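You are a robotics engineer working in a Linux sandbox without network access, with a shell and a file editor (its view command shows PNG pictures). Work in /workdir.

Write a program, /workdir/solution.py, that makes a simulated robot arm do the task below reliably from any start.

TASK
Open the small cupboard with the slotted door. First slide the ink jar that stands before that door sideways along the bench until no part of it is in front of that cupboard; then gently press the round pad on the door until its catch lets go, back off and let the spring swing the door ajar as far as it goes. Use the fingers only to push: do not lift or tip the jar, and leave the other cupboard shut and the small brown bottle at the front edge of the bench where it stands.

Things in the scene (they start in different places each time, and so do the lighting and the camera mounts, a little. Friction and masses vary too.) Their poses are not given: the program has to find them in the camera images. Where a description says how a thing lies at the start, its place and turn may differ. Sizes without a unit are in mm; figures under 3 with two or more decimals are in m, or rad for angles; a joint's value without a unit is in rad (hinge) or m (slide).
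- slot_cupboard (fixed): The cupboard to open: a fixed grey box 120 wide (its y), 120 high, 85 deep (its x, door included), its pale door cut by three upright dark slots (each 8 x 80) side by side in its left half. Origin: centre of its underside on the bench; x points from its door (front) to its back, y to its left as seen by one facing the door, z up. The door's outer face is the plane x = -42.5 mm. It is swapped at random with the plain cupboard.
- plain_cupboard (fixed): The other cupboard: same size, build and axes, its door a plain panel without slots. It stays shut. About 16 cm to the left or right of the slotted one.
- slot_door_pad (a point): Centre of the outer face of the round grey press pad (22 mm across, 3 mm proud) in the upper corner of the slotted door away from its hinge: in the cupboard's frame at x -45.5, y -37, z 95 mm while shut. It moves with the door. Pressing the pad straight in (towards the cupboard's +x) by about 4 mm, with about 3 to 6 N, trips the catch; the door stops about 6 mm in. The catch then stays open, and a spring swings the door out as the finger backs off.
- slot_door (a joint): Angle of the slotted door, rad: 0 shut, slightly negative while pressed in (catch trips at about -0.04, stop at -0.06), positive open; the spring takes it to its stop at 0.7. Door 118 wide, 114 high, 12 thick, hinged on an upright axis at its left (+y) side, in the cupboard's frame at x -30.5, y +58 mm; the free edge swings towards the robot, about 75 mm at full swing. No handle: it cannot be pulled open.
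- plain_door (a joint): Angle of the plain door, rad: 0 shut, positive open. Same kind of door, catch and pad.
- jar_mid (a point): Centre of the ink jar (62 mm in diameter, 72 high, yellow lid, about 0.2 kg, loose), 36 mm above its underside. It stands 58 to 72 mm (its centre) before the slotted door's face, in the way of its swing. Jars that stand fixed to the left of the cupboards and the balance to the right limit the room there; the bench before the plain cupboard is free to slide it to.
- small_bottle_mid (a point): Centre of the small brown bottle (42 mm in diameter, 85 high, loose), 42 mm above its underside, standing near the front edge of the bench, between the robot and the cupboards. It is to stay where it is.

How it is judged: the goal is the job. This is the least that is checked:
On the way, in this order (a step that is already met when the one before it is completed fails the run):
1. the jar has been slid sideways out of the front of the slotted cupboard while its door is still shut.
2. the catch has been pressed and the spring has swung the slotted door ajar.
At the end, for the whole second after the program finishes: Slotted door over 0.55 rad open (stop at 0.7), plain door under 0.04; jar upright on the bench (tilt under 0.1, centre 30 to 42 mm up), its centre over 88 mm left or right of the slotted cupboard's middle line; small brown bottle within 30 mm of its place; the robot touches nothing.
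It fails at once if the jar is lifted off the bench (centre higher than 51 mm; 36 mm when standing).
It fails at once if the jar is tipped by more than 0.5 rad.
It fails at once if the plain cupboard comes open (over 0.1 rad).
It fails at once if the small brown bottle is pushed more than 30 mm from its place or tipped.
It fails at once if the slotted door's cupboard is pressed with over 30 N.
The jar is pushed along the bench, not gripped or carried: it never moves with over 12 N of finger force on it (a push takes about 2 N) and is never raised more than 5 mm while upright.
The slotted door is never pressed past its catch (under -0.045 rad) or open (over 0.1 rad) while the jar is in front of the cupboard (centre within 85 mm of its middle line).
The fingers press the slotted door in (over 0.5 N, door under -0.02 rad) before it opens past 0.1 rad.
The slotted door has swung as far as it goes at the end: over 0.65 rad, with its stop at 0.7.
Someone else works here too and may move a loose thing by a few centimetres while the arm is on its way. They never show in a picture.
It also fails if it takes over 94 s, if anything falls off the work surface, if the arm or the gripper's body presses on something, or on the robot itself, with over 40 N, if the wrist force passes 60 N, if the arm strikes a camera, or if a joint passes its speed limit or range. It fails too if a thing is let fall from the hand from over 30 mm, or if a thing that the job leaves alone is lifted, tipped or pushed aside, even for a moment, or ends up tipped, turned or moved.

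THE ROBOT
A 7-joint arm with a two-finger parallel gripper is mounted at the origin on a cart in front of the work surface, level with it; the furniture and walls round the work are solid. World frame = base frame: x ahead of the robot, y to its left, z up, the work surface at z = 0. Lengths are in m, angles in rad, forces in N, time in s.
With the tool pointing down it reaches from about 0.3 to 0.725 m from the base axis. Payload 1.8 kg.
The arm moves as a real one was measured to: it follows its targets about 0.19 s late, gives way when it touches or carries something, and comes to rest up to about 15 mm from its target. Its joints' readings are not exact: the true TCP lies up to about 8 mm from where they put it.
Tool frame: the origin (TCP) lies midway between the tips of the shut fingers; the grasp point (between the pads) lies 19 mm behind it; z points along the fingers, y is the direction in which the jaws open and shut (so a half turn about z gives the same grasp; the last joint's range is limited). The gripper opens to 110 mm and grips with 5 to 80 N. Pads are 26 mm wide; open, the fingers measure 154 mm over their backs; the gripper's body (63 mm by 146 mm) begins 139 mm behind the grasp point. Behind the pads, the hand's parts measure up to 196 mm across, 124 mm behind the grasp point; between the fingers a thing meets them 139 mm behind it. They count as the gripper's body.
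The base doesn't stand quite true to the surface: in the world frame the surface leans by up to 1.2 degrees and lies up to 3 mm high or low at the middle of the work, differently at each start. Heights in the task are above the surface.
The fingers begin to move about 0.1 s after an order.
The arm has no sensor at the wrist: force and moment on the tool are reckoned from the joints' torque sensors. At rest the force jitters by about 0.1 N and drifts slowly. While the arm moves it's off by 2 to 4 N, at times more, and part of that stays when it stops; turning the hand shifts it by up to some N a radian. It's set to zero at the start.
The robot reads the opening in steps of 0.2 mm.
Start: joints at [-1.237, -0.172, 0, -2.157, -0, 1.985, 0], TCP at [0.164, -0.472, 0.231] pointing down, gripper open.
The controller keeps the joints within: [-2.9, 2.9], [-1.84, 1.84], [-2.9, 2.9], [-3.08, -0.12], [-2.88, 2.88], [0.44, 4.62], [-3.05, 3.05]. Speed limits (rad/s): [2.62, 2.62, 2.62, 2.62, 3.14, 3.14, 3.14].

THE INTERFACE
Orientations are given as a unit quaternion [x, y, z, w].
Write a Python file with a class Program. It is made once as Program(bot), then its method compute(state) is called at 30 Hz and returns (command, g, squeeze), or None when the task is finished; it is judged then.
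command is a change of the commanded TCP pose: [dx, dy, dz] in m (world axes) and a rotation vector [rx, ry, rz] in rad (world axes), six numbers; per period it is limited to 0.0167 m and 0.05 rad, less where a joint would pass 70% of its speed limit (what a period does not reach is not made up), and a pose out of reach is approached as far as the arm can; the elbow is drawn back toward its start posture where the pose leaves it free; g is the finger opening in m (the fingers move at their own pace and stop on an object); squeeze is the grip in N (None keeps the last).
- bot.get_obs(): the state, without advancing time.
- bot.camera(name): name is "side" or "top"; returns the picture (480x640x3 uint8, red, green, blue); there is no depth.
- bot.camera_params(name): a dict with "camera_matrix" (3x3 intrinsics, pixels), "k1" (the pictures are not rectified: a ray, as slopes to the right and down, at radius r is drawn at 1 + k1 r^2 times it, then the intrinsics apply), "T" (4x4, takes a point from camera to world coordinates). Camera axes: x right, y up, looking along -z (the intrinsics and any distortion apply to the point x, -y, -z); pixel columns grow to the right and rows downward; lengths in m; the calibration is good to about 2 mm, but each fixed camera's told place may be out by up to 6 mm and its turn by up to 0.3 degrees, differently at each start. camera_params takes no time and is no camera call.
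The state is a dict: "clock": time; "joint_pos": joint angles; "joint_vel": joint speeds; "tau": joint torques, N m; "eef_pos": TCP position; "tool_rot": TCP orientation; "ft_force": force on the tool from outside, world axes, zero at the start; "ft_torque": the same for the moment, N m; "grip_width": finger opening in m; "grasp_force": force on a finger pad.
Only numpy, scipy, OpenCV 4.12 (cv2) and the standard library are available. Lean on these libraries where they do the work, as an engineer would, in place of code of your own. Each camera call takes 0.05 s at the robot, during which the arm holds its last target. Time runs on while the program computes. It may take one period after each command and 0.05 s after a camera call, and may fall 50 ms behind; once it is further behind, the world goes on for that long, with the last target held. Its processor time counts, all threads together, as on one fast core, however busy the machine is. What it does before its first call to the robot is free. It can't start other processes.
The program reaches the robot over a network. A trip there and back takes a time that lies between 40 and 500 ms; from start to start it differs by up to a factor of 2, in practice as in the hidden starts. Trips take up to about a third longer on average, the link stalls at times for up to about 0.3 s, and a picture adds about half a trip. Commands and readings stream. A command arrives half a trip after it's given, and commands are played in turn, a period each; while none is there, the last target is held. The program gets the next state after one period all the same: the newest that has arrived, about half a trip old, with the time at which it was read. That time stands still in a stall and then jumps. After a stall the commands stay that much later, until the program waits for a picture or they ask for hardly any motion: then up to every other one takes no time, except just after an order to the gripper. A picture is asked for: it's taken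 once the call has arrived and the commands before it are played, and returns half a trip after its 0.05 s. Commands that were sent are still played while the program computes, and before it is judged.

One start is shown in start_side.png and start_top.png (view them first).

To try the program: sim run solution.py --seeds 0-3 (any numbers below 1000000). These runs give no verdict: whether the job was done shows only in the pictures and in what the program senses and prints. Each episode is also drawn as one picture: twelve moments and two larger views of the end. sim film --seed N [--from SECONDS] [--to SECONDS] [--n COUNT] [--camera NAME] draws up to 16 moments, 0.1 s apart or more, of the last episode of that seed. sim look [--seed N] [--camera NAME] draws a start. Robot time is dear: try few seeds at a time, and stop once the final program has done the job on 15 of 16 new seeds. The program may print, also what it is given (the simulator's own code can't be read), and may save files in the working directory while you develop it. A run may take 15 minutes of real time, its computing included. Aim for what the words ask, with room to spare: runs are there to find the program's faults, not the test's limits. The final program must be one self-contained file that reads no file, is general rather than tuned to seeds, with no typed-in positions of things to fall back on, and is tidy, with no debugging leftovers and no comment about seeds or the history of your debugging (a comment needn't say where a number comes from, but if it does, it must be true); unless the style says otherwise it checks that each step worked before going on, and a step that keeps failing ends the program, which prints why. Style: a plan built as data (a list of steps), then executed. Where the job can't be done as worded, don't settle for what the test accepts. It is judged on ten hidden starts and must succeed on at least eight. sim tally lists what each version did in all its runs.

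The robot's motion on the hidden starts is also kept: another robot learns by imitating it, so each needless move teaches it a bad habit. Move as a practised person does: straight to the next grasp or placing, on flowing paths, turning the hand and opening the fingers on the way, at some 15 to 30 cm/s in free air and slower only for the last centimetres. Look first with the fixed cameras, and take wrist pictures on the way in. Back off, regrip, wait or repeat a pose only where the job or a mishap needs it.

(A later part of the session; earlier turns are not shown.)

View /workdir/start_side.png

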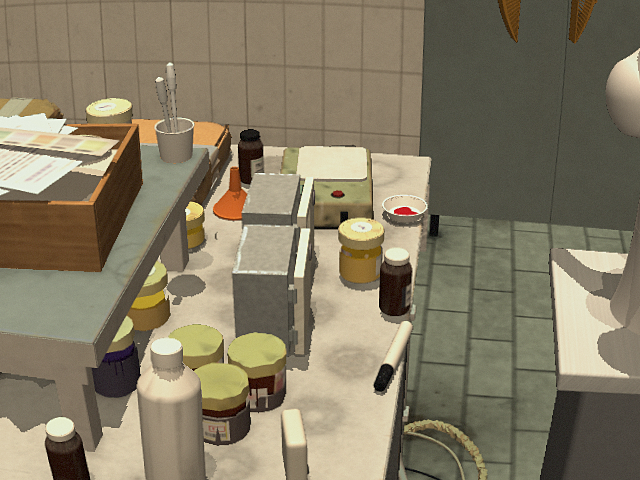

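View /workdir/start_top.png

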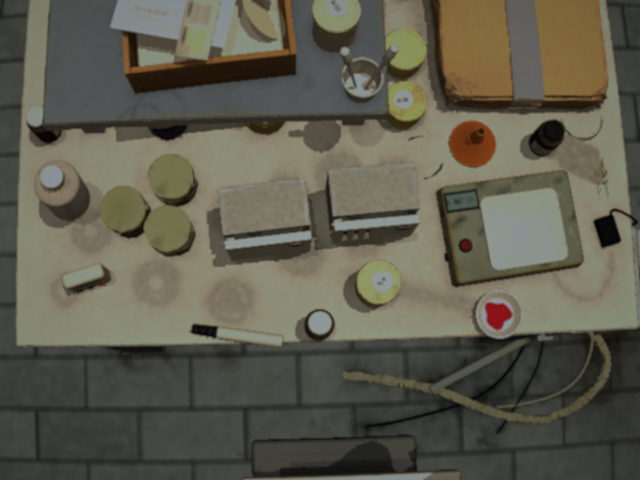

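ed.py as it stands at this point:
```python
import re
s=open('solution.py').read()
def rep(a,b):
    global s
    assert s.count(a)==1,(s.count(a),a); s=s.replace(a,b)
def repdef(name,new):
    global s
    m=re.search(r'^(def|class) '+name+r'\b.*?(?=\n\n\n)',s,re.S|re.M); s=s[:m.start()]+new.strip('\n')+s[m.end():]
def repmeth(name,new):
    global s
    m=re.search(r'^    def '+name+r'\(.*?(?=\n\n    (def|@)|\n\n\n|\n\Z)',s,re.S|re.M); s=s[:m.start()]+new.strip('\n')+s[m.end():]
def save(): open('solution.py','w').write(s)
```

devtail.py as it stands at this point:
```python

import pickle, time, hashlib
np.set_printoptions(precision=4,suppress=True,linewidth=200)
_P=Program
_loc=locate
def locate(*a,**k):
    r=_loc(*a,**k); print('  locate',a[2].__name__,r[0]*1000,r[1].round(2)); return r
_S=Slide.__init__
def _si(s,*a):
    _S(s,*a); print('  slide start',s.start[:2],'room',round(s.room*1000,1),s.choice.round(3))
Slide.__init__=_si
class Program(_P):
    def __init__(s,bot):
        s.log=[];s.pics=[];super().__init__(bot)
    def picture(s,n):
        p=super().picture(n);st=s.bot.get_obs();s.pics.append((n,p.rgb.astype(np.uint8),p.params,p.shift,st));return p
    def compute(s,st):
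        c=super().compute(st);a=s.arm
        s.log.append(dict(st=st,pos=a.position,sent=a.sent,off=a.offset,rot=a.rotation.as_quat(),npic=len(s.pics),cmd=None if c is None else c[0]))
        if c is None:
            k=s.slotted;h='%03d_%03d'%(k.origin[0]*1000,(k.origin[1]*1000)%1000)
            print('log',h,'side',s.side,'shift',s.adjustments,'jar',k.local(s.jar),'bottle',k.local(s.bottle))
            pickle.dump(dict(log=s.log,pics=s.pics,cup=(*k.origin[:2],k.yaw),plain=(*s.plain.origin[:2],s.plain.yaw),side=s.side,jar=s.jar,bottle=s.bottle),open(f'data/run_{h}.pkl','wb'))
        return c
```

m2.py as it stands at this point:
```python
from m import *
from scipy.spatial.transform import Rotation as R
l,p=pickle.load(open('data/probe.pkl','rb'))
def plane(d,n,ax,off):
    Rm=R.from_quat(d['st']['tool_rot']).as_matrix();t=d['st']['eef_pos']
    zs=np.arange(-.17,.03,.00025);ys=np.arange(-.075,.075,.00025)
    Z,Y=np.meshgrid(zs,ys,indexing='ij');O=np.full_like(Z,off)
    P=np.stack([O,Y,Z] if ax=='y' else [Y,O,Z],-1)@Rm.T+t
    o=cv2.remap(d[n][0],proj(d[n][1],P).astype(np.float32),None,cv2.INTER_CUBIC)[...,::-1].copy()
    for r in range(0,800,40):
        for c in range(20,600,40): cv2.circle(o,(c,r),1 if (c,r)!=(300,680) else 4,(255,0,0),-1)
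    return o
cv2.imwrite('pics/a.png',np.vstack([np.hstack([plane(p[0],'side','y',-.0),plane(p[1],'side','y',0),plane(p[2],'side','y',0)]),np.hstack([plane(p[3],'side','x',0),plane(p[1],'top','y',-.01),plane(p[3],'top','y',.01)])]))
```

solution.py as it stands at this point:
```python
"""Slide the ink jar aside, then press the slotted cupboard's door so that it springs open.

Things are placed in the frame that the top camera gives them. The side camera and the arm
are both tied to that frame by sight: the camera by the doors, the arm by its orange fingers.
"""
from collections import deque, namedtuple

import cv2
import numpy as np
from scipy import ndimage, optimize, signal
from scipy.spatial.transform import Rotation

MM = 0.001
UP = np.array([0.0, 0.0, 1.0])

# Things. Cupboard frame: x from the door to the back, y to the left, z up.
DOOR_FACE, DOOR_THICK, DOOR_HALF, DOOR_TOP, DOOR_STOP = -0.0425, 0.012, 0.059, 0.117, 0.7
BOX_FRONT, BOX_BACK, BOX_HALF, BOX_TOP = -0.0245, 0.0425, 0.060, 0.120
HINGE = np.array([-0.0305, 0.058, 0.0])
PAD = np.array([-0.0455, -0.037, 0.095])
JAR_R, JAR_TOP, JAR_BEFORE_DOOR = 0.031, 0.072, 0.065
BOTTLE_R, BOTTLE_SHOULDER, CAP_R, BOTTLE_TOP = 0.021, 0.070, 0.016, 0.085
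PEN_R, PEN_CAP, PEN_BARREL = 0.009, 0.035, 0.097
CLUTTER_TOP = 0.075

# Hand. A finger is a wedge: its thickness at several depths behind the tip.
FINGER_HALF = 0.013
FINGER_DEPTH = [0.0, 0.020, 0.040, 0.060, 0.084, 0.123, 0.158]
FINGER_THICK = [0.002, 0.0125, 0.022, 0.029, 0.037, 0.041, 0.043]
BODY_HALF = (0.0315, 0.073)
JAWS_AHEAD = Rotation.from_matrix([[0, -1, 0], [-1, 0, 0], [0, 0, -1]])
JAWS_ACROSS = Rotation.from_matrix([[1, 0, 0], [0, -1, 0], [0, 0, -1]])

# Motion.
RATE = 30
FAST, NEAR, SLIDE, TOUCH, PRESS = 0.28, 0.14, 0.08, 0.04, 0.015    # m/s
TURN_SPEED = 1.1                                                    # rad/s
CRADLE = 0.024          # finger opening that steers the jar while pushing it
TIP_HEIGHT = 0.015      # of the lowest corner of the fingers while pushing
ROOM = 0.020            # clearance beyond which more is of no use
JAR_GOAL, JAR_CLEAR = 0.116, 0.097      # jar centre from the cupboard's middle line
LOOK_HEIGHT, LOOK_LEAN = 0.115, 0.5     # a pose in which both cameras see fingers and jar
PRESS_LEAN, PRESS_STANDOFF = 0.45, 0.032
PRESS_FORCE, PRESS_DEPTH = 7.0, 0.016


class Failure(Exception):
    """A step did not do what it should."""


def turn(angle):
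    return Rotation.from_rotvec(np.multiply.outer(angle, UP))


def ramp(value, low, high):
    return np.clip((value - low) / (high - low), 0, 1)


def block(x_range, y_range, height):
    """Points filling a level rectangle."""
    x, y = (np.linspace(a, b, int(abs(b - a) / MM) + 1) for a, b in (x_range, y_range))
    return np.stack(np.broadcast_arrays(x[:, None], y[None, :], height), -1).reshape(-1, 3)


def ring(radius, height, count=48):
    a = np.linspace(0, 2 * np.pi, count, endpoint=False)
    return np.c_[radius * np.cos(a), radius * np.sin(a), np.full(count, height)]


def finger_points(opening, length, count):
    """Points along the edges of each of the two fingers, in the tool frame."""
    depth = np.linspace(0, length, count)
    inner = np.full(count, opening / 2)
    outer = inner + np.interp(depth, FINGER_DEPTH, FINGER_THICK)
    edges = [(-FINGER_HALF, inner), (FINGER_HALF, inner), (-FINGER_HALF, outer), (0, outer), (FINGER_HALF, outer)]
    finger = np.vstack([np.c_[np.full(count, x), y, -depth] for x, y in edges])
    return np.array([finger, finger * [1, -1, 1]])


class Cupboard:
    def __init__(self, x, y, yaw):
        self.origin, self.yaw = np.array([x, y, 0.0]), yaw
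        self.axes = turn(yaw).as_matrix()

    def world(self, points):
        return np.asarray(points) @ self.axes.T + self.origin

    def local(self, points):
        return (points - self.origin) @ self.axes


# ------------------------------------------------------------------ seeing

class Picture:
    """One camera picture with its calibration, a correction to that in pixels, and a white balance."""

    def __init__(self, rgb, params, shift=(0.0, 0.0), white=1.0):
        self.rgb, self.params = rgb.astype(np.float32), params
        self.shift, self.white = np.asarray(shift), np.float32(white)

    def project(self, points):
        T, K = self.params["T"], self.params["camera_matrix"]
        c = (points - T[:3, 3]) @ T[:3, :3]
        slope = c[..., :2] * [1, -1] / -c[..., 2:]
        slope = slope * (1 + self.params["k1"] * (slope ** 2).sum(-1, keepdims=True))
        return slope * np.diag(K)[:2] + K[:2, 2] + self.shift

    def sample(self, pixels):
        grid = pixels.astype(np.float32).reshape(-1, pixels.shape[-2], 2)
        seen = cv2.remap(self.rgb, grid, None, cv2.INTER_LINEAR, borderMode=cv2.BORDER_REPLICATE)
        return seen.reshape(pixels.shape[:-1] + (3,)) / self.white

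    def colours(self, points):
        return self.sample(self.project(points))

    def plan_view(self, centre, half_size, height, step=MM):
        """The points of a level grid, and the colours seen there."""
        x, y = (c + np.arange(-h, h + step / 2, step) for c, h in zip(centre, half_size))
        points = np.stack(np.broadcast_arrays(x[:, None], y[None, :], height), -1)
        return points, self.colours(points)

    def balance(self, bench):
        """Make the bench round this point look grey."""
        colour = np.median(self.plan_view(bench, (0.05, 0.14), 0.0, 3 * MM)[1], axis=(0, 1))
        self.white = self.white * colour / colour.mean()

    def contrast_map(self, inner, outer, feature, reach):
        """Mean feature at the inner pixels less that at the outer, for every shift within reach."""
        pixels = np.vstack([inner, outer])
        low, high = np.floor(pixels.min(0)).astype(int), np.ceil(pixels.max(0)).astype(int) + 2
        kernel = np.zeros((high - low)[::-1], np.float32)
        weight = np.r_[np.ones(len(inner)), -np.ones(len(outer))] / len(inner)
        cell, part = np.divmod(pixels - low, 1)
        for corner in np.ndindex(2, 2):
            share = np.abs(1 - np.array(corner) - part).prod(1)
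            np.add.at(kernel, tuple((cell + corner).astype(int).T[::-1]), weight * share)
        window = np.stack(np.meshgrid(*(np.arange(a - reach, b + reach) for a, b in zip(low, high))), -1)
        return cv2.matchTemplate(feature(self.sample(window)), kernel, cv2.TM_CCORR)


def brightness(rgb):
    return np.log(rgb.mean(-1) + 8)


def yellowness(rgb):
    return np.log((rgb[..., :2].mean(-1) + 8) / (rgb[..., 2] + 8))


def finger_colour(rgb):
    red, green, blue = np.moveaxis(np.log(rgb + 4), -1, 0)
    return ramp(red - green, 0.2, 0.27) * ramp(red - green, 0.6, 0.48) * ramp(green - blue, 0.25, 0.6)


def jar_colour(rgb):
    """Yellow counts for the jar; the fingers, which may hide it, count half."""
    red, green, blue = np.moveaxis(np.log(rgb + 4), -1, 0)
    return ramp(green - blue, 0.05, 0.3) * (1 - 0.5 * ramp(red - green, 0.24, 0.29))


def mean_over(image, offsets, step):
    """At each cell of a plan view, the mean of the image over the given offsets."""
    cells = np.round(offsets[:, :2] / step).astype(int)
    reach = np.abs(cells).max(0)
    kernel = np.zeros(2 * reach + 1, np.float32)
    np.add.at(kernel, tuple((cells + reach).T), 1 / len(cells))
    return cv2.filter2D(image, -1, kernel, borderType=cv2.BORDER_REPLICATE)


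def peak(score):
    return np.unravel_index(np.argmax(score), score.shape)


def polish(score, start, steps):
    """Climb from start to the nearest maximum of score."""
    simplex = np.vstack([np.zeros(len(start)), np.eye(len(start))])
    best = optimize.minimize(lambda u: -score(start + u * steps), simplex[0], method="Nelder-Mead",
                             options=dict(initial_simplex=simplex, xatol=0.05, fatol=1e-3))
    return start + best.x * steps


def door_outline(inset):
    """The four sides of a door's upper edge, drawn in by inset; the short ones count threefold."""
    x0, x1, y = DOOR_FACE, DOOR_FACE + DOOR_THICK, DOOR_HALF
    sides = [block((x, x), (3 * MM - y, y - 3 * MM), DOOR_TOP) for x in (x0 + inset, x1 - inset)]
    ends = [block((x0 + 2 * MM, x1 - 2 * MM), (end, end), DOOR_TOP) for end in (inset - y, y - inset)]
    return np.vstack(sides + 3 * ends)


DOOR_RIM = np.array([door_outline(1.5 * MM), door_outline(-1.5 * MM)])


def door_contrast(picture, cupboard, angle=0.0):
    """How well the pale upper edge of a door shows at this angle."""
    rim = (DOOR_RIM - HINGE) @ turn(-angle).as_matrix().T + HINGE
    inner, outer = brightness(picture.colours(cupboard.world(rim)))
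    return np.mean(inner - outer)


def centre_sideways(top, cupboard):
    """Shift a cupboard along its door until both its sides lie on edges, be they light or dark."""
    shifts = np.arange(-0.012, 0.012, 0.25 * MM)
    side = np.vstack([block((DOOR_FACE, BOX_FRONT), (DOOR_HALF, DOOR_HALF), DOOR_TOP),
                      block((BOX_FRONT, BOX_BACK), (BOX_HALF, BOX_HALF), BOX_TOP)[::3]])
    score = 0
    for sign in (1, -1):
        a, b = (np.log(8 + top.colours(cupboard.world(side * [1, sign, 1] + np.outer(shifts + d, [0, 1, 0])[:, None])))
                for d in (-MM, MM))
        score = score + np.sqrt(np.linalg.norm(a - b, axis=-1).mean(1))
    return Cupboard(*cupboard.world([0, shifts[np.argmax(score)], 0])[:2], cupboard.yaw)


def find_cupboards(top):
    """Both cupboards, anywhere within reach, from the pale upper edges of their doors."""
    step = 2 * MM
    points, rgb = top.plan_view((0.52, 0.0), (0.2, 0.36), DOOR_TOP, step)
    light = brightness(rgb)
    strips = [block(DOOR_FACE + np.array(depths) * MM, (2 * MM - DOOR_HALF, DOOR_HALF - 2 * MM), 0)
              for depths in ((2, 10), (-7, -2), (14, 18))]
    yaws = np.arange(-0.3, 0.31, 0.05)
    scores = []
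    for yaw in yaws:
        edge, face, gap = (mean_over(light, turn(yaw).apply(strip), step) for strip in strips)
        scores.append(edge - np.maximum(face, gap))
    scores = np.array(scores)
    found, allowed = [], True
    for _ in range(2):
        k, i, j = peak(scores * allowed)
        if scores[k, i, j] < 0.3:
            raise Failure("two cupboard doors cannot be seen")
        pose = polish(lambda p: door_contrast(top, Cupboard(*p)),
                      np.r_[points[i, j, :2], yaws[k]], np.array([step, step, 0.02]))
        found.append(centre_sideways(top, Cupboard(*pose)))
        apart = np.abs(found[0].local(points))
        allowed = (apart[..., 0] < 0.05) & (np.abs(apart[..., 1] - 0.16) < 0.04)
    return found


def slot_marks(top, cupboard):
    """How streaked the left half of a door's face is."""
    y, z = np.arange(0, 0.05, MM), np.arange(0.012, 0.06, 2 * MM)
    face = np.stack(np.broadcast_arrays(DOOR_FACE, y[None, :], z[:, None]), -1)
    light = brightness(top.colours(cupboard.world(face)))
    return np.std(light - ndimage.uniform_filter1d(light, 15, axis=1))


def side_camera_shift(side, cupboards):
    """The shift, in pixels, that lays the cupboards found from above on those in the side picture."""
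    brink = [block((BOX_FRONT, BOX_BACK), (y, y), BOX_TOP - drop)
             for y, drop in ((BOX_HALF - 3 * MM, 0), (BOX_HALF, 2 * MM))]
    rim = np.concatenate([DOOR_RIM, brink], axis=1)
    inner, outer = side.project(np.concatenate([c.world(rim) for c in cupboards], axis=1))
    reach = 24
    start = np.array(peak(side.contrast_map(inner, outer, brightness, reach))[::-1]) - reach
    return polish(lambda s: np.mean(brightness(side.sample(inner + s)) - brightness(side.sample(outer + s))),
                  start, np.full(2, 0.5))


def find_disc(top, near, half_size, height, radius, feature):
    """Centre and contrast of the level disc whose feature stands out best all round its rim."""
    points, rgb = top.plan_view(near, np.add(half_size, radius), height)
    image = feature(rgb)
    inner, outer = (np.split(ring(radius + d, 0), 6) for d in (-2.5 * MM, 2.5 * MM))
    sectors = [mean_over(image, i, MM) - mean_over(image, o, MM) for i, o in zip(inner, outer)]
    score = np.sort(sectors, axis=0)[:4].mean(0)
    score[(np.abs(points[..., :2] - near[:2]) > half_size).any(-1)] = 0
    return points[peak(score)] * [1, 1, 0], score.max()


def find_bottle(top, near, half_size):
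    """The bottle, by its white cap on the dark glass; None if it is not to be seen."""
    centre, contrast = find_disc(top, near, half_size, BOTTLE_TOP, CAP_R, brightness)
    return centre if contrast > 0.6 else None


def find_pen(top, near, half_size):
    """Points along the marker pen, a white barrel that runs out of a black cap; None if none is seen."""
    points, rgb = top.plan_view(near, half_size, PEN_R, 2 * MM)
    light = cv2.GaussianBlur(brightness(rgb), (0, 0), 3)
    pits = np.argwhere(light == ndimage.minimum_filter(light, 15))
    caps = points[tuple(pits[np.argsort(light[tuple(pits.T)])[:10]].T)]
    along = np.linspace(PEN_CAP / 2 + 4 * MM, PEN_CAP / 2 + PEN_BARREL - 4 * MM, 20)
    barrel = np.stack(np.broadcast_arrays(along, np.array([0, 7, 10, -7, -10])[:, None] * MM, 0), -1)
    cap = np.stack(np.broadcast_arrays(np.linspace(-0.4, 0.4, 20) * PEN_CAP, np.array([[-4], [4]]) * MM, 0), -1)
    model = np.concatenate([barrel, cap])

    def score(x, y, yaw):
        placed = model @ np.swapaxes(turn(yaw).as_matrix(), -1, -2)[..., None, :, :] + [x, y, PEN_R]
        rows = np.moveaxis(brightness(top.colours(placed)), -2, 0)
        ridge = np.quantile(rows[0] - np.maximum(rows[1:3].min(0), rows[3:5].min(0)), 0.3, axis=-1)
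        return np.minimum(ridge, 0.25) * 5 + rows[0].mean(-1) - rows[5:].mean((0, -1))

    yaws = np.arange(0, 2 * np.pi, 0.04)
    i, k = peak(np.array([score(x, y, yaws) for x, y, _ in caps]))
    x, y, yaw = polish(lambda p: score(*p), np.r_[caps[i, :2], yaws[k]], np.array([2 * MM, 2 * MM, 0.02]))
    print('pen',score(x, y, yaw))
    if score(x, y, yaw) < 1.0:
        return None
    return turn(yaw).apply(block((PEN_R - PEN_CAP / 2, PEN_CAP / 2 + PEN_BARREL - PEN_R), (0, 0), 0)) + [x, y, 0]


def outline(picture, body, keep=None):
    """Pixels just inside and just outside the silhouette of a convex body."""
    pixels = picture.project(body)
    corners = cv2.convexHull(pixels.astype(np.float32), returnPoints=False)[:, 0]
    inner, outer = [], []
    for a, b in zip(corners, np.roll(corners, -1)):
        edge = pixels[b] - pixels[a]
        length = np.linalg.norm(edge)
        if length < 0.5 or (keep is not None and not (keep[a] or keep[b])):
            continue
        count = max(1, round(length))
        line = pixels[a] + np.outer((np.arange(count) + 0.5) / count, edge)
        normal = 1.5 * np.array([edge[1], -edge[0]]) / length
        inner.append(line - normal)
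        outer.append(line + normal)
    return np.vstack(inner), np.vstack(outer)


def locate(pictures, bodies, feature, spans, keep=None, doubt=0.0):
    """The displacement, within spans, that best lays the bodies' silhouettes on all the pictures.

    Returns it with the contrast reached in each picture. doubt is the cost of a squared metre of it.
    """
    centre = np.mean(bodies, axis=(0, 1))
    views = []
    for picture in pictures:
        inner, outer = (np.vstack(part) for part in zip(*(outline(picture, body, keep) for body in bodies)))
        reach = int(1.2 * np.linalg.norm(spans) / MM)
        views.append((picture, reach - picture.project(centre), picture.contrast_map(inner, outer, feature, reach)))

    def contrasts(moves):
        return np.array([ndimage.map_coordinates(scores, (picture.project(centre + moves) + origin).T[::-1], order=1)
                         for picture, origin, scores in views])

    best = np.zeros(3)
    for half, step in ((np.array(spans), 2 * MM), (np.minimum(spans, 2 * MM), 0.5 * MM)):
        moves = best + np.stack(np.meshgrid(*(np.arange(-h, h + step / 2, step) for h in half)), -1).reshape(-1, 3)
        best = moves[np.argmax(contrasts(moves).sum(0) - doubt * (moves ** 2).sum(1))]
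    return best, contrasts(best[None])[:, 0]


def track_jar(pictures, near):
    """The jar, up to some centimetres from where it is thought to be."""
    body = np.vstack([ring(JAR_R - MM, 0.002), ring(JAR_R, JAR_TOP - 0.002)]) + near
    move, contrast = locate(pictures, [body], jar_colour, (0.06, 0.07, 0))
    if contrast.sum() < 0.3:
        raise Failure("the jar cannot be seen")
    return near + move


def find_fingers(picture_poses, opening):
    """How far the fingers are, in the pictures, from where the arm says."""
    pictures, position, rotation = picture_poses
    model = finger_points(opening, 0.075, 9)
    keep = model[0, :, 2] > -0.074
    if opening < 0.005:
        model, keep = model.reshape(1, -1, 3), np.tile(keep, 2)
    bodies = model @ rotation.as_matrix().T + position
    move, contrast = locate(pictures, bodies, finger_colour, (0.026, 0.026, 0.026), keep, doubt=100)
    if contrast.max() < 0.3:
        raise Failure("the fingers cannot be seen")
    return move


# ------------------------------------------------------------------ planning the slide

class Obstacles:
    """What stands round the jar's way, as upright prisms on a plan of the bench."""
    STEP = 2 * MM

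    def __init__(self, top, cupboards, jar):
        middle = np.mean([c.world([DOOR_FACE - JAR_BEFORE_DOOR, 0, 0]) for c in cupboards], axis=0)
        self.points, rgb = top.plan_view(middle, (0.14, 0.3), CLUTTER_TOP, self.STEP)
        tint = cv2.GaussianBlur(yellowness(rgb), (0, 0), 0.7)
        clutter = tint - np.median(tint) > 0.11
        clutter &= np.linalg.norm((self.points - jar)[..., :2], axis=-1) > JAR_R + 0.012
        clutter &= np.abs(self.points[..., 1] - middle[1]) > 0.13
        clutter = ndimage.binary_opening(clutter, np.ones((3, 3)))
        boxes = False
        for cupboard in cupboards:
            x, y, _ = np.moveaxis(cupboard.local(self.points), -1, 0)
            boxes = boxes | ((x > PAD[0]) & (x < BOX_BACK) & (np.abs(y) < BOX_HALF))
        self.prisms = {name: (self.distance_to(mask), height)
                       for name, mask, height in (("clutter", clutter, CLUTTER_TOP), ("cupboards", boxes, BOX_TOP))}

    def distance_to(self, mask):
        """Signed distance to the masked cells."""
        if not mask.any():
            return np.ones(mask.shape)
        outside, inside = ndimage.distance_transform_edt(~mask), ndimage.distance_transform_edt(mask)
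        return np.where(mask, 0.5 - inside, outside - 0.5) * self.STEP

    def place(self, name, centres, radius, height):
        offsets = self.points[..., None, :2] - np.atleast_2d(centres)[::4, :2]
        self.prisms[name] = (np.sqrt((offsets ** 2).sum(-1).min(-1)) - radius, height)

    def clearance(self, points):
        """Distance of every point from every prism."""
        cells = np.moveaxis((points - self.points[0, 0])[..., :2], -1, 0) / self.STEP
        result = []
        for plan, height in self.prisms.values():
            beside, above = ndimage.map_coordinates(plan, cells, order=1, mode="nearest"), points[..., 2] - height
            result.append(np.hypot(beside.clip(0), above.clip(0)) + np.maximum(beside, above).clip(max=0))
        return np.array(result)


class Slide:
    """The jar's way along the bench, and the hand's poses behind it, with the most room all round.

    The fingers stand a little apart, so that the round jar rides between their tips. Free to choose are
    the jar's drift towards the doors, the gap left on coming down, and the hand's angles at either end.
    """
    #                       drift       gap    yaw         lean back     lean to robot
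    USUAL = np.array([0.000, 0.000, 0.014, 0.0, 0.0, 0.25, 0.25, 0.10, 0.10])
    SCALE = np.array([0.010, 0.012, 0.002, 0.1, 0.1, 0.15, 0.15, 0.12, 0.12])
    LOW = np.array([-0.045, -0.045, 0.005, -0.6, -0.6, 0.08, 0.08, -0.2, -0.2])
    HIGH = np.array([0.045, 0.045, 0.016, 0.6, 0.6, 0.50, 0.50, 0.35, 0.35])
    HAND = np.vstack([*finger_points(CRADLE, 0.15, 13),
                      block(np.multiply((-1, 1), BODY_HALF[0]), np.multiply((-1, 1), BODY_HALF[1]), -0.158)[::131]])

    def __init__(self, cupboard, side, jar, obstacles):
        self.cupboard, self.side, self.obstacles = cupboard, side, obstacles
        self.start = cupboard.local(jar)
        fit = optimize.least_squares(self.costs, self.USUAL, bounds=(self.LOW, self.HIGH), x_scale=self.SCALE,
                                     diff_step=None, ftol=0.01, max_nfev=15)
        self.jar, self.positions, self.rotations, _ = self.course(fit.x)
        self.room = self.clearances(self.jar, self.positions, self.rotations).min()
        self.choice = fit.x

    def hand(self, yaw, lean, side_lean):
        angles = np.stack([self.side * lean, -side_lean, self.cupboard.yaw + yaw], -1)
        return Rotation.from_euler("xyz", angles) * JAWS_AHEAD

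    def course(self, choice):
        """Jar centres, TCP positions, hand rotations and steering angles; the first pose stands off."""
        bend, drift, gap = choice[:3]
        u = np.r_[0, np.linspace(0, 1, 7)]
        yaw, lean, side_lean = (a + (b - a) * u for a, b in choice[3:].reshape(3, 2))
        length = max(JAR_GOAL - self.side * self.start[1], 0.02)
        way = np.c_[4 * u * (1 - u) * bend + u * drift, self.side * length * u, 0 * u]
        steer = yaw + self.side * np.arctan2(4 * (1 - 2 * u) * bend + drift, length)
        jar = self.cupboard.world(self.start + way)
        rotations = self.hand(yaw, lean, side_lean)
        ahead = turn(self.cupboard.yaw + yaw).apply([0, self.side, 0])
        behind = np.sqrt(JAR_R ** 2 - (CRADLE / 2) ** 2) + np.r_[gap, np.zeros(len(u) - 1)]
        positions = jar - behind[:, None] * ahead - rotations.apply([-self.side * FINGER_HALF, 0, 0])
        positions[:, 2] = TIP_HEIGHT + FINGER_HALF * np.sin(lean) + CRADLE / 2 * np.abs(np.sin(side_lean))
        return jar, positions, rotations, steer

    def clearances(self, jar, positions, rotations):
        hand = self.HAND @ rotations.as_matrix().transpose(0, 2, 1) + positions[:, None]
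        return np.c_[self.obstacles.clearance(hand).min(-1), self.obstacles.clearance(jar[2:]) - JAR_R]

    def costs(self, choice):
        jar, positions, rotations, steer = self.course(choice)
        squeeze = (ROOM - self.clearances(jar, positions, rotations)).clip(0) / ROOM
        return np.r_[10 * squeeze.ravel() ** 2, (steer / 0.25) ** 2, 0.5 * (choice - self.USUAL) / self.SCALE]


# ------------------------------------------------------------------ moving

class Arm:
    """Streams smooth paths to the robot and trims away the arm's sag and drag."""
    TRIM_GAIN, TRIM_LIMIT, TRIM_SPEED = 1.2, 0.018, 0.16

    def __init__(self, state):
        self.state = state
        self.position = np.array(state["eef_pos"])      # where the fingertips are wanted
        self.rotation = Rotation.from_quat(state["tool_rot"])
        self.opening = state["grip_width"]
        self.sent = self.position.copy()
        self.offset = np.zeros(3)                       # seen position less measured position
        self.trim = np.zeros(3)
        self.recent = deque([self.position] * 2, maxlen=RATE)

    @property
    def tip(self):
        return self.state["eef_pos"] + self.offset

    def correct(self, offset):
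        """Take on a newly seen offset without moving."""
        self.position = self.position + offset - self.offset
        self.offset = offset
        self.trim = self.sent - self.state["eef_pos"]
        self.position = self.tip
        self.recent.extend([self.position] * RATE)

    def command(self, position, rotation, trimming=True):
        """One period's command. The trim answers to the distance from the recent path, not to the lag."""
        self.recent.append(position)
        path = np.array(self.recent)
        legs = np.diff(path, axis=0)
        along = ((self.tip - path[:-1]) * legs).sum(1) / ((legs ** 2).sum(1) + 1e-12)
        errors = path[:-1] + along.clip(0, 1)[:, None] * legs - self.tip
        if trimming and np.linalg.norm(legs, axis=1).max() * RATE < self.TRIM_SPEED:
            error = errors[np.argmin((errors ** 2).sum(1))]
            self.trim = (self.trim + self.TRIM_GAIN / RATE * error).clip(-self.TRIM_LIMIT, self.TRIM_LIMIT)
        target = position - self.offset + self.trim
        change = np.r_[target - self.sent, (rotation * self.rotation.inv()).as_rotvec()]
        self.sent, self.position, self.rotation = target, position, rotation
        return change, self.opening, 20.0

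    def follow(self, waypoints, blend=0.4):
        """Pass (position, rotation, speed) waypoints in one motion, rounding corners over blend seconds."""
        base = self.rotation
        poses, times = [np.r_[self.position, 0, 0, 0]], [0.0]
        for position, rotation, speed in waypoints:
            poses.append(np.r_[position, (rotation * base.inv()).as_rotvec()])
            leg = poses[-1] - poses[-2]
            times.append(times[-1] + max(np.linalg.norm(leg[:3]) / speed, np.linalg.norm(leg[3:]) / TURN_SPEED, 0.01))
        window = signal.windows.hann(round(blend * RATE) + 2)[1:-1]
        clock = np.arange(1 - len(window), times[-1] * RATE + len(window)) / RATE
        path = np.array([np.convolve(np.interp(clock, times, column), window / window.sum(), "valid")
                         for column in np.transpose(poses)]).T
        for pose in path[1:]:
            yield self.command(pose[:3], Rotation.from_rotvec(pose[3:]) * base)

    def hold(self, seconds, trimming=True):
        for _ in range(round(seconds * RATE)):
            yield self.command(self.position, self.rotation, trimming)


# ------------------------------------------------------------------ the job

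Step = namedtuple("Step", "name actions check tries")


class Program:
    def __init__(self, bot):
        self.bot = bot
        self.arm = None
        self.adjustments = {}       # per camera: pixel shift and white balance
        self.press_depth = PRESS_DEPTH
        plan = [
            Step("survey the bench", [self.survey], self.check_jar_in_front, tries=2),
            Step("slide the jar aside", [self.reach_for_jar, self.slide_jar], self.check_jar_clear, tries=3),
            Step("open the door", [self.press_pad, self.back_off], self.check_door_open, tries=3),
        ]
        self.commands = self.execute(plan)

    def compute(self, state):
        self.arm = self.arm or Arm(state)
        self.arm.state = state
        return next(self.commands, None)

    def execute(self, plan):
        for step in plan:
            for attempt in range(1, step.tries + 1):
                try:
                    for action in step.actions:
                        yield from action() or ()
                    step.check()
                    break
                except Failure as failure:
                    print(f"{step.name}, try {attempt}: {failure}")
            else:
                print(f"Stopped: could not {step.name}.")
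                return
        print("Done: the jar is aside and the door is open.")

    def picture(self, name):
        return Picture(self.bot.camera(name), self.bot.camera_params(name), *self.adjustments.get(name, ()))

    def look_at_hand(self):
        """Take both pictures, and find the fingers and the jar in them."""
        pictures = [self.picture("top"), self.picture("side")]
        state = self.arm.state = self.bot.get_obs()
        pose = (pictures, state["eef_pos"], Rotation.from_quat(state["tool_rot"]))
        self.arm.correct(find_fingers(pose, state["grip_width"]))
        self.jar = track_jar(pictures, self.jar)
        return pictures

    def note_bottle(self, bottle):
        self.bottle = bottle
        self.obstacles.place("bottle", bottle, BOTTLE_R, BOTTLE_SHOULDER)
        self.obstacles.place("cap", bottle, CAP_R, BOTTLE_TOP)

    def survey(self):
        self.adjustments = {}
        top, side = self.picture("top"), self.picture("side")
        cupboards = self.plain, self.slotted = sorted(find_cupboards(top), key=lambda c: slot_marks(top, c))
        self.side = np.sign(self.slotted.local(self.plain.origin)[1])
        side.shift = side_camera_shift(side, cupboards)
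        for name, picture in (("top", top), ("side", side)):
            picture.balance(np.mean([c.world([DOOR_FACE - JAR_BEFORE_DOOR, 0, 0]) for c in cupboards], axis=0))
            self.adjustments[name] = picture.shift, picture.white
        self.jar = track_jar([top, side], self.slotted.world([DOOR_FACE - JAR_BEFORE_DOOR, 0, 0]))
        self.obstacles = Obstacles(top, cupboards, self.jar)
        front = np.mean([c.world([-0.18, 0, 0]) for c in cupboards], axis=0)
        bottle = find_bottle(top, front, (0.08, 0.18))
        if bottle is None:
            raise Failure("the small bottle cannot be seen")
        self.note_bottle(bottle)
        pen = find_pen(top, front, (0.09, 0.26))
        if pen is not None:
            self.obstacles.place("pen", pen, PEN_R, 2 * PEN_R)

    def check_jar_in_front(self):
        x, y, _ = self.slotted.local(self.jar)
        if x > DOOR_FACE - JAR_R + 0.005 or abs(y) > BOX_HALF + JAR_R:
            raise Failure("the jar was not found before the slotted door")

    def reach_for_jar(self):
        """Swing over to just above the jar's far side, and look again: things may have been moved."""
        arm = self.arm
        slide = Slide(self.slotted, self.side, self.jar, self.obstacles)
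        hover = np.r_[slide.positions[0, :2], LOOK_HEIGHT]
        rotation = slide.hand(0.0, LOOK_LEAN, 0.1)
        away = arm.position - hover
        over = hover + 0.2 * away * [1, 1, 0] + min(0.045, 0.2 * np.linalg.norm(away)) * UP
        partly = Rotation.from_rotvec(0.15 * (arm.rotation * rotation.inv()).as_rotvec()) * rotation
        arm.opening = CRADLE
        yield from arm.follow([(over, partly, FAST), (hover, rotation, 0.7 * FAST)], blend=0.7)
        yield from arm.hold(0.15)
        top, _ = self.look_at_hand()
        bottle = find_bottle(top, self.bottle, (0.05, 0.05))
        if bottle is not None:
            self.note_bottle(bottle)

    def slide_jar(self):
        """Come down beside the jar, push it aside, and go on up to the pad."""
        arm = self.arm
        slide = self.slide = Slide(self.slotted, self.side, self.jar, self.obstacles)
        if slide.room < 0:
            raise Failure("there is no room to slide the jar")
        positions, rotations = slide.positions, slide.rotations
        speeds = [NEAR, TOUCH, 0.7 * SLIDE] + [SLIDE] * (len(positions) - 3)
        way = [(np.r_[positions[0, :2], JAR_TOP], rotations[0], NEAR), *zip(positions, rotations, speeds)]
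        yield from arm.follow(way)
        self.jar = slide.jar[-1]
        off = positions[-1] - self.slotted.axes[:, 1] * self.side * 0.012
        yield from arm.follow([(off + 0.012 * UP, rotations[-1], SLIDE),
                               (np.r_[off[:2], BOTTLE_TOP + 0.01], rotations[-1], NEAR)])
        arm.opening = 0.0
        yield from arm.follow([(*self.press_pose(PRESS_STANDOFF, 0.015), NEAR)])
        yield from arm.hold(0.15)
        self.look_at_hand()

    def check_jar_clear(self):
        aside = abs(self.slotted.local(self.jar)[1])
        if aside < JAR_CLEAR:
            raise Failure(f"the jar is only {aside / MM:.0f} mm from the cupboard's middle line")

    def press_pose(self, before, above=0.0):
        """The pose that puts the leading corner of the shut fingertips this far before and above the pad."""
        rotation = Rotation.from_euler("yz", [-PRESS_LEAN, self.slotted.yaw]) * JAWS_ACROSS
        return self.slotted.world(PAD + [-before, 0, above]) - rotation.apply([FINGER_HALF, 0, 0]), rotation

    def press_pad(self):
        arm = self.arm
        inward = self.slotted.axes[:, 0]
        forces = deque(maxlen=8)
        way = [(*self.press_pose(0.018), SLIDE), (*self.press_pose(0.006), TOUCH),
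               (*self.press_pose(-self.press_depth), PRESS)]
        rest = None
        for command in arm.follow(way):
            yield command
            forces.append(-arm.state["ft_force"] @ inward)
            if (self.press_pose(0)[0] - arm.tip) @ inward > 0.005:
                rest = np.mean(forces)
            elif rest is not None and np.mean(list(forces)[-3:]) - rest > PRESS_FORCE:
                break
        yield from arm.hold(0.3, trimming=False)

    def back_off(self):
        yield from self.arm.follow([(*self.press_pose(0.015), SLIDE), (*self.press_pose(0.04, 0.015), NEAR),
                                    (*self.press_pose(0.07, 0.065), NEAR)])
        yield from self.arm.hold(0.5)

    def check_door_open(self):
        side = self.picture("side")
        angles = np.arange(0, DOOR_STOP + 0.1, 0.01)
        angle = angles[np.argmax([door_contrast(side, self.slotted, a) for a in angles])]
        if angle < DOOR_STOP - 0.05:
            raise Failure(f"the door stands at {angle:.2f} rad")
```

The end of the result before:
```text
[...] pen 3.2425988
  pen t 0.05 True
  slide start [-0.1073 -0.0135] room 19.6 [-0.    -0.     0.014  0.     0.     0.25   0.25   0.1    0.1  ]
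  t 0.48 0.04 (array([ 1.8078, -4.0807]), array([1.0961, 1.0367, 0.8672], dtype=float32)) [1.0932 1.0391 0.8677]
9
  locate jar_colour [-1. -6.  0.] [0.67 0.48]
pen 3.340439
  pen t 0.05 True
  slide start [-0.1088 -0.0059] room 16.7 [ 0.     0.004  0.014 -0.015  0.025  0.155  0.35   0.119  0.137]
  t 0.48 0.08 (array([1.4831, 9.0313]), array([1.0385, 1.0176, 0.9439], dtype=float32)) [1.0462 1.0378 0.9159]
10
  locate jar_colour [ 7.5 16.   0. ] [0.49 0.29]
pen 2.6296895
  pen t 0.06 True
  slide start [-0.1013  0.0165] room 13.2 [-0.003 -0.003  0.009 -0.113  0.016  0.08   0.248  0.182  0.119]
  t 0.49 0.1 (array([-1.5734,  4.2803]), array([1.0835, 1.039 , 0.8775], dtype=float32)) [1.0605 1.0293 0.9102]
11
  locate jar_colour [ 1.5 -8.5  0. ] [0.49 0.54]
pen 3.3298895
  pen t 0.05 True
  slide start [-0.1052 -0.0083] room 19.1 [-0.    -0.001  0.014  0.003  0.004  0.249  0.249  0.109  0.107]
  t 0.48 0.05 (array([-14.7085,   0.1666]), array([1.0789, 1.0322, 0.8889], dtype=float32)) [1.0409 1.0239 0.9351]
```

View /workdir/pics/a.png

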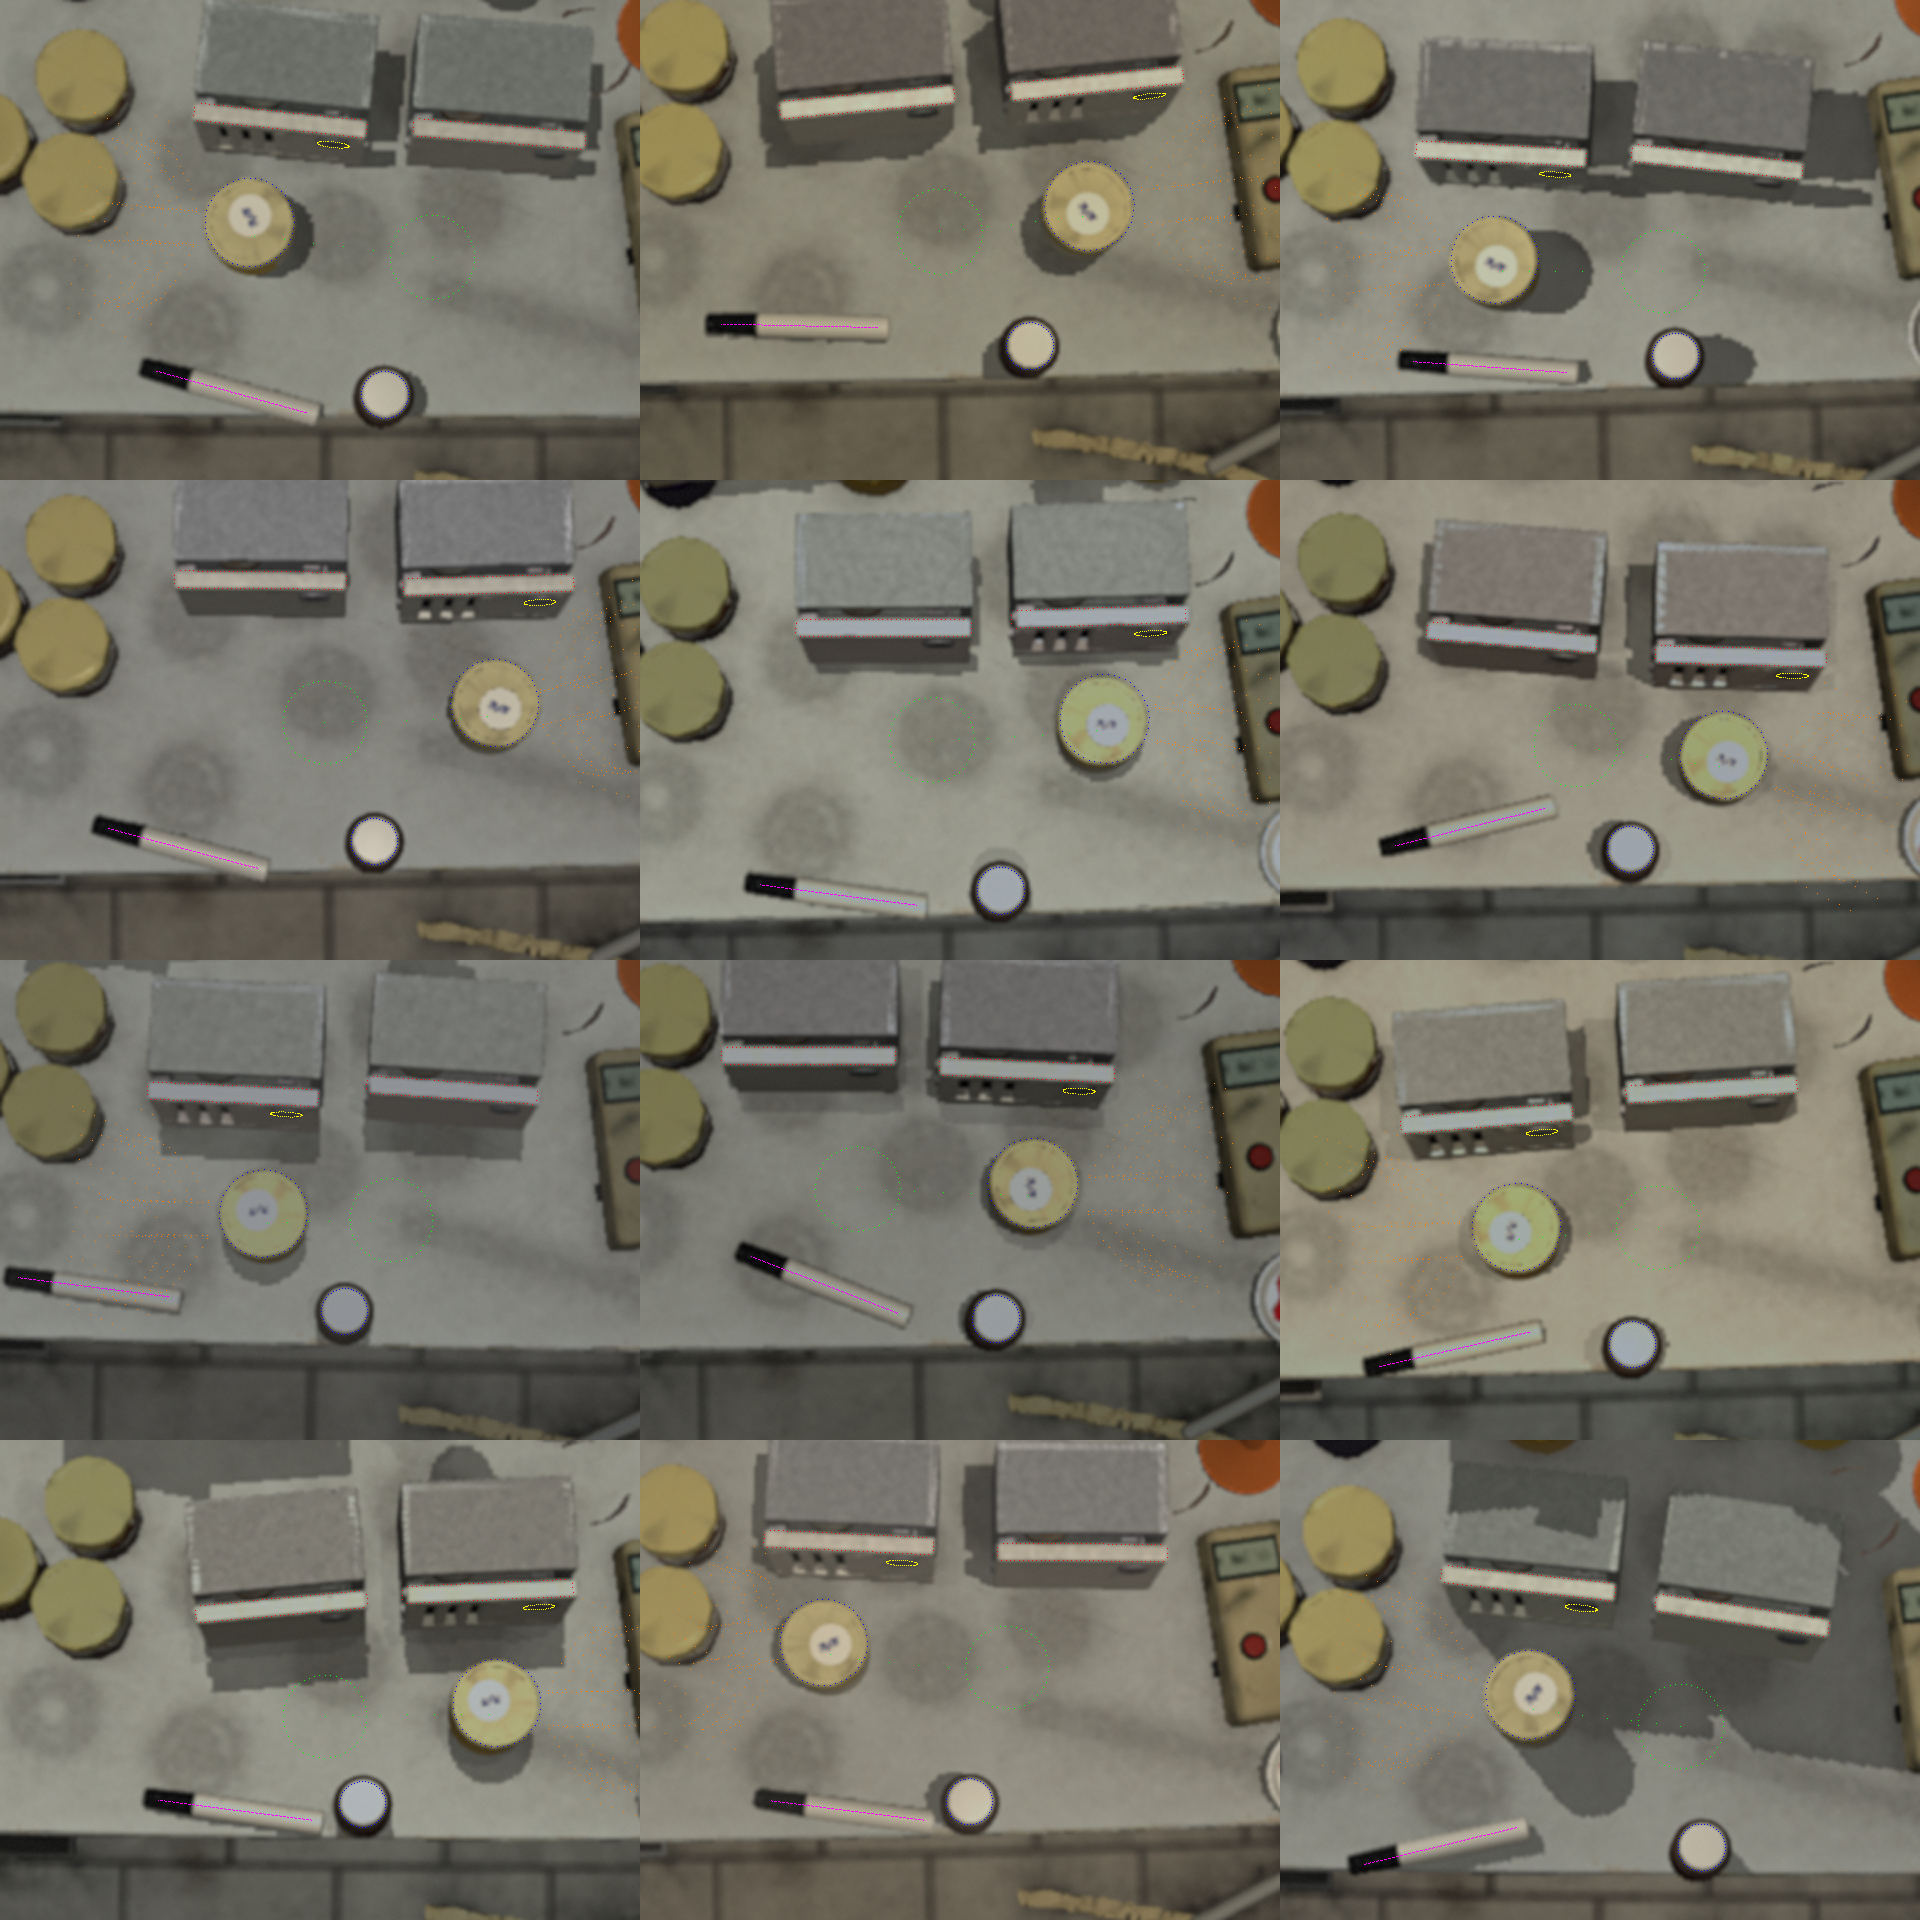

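```bash
cd /workdir; cat > e1.py <<'E'
from ed import *
rep("    print('pen',score(x, y, yaw))\n","")
rep("score(x, y, yaw) < 1.0","score(x, y, yaw) < 1.8")
rep('''        yield from arm.follow([(off + 0.012 * UP, rotations[-1], SLIDE),
                               (np.r_[off[:2], BOTTLE_TOP + 0.01], rotations[-1], NEAR)])
        arm.opening = 0.0
        yield from arm.follow([(*self.press_pose(PRESS_STANDOFF, 0.015), NEAR)])
''','''        for command in arm.follow([(off + 0.015 * UP, rotations[-1], NEAR),
                                   (np.r_[off[:2], BOTTLE_TOP], rotations[-1], 0.7 * FAST),
                                   (*self.press_pose(PRESS_STANDOFF, 0.015), 0.7 * FAST)]):
            yield command
            if arm.position[2] > JAR_TOP / 2:
                arm.opening = 0.0
''')
save()
E
python3 e1.py; cat > go.sh <<'E'
cat solution.py devtail.py > dev.py; sim run dev.py --seeds $1
E
cat > an.py <<'E'
import pickle,sys
exec(open('solution.py').read())
np.set_printoptions(precision=1,suppress=True,linewidth=200,floatmode='fixed')
d=pickle.load(open(f'data/run_{sys.argv[1]}.pkl','rb'));k=Cupboard(*d['cup']);n=int(sys.argv[2]) if len(sys.argv)>2 else 4
for e in d['log'][::n]:
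    st=e['st'];R=Rotation.from_quat(st['tool_rot'])
    print('%5.2f'%st['clock'],e['npic'],'ref',k.local(e['pos'])*1e3,'tip',k.local(st['eef_pos']+e['off'])*1e3,'trim',(e['sent']-e['pos']+e['off'])*1e3,'F',st['ft_force']@k.axes,'q4 %.2f'%st['joint_pos'][3],'re %.2f'%(R*Rotation.from_quat(e['rot']).inv()).magnitude())
E
cat > vw.py <<'E'
import pickle,sys
exec(open('solution.py').read())
rows=[]
for h in sys.argv[1:]:
  d=pickle.load(open(f'data/run_{h}.pkl','rb'));k=Cupboard(*d['cup']);L=[]
  for i,(n,im,pa,sh,st) in list(enumerate(d['pics']))[2:]:
    pic=Picture(im,pa,sh);x0,y0=(pic.project(k.world([-.09,0.03*d['side'],.1]))-[110,110]).astype(int)
    o=cv2.resize(im[y0:y0+220,x0:x0+220,::-1],None,fx=1.75,fy=1.75,interpolation=cv2.INTER_CUBIC)
    def dr(P,c):
        for u in pic.project(P): cv2.circle(o,tuple(np.round((u-[x0,y0]+.21)*1.75).astype(int)),0,c,-1)
    off=next(e['off'] for e in d['log'] if e['npic']>i)
    dr(finger_points(st['grip_width'],.075,20).reshape(-1,3)@Rotation.from_quat(st['tool_rot']).as_matrix().T+st['eef_pos']+off,(255,0,0))
    dr(ring(JAR_R,JAR_TOP)+d['jar'],(0,0,255));dr(ring(CAP_R,BOTTLE_TOP)+d['bottle'],(0,0,255))
    L.append(o)
  L+=[np.zeros_like(o)]*(-len(L)%5)
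  rows+=[np.hstack(L[i:i+5]) for i in range(0,len(L),5)]
cv2.imwrite('pics/a.png',np.vstack(rows))
E
sh go.sh 1-2
```

```text
seed 1: ran (19.18 s, 0.41 s of it while the program computed)
  peaks (forces smoothed over 0.04 s; joint_speed as a share of its limit): {'wrist_N': 5.17, 'joint_speed': 0.45}
  printed:
      locate jar_colour [-7.5 10.5  0. ] [0.53 0.47]
      slide start [-0.1141  0.0111] room 18.9 [-0.    -0.     0.014  0.002 -0.     0.242  0.25   0.101  0.1  ]
      locate finger_colour [-3. 12.  4.] [0.89 0.79]
      locate jar_colour [0. 0. 0.] [0.56 0.46]
      slide start [-0.1141  0.0111] room 18.9 [-0.    -0.     0.014  0.002 -0.     0.242  0.25   0.101  0.1  ]
      locate finger_colour [-9.5  8.   9.5] [0.97 0.83]
      locate jar_colour [-4.5 -7.   0. ] [0.58 0.51]
    Done: the jar is aside and the door is open.
    log 575_971 side 1.0 shift {'top': (array([0., 0.]), array([1.0748, 1.043 , 0.8823], dtype=float32)), 'side': (array([-0.8569, -2.1924]), array([1.0706, 1.0278, 0.9015], dtype=float32))} jar [-0.1191  0.1094  0.    ] bottle [-0.2058  0.0622  0.    ]
seed 2: ran (18.02 s, 0.45 s of it while the program computed)
  peaks (forces smoothed over 0.04 s; joint_speed as a share of its limit): {'wrist_N': 2.92, 'joint_speed': 0.42}
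  printed:
      locate jar_colour [3. 3. 0.] [0.48 0.57]
      slide start [-0.1048  0.0032] room 17.1 [-0.     0.006  0.014  0.039  0.031  0.147  0.24   0.164  0.153]
      locate finger_colour [-0.   7.5  2. ] [0.8  0.91]
      locate jar_colour [0. 0. 0.] [0.48 0.5 ]
      slide start [-0.1048  0.0032] room 17.1 [-0.     0.006  0.014  0.039  0.031  0.147  0.24   0.164  0.153]
      locate finger_colour [ 2.5 -0.   1.5] [0.77 0.95]
      locate jar_colour [3.5 4.5 0. ] [0.36 0.54]
    Done: the jar is aside and the door is open.
    log 547_128 side -1.0 shift {'top': (array([0., 0.]), array([1.0492, 1.0357, 0.9151], dtype=float32)), 'side': (array([-2.3847,  7.4504]), array([1.0531, 1.0306, 0.9162], dtype=float32))} jar [-0.0953 -0.1112  0.    ] bottle [-0.1668 -0.1279  0.    ]
seed 1 drawn, picture: /workdir/pics/film_15_1.png
seed 2 drawn, picture: /workdir/pics/film_15_2.png
2 run
```

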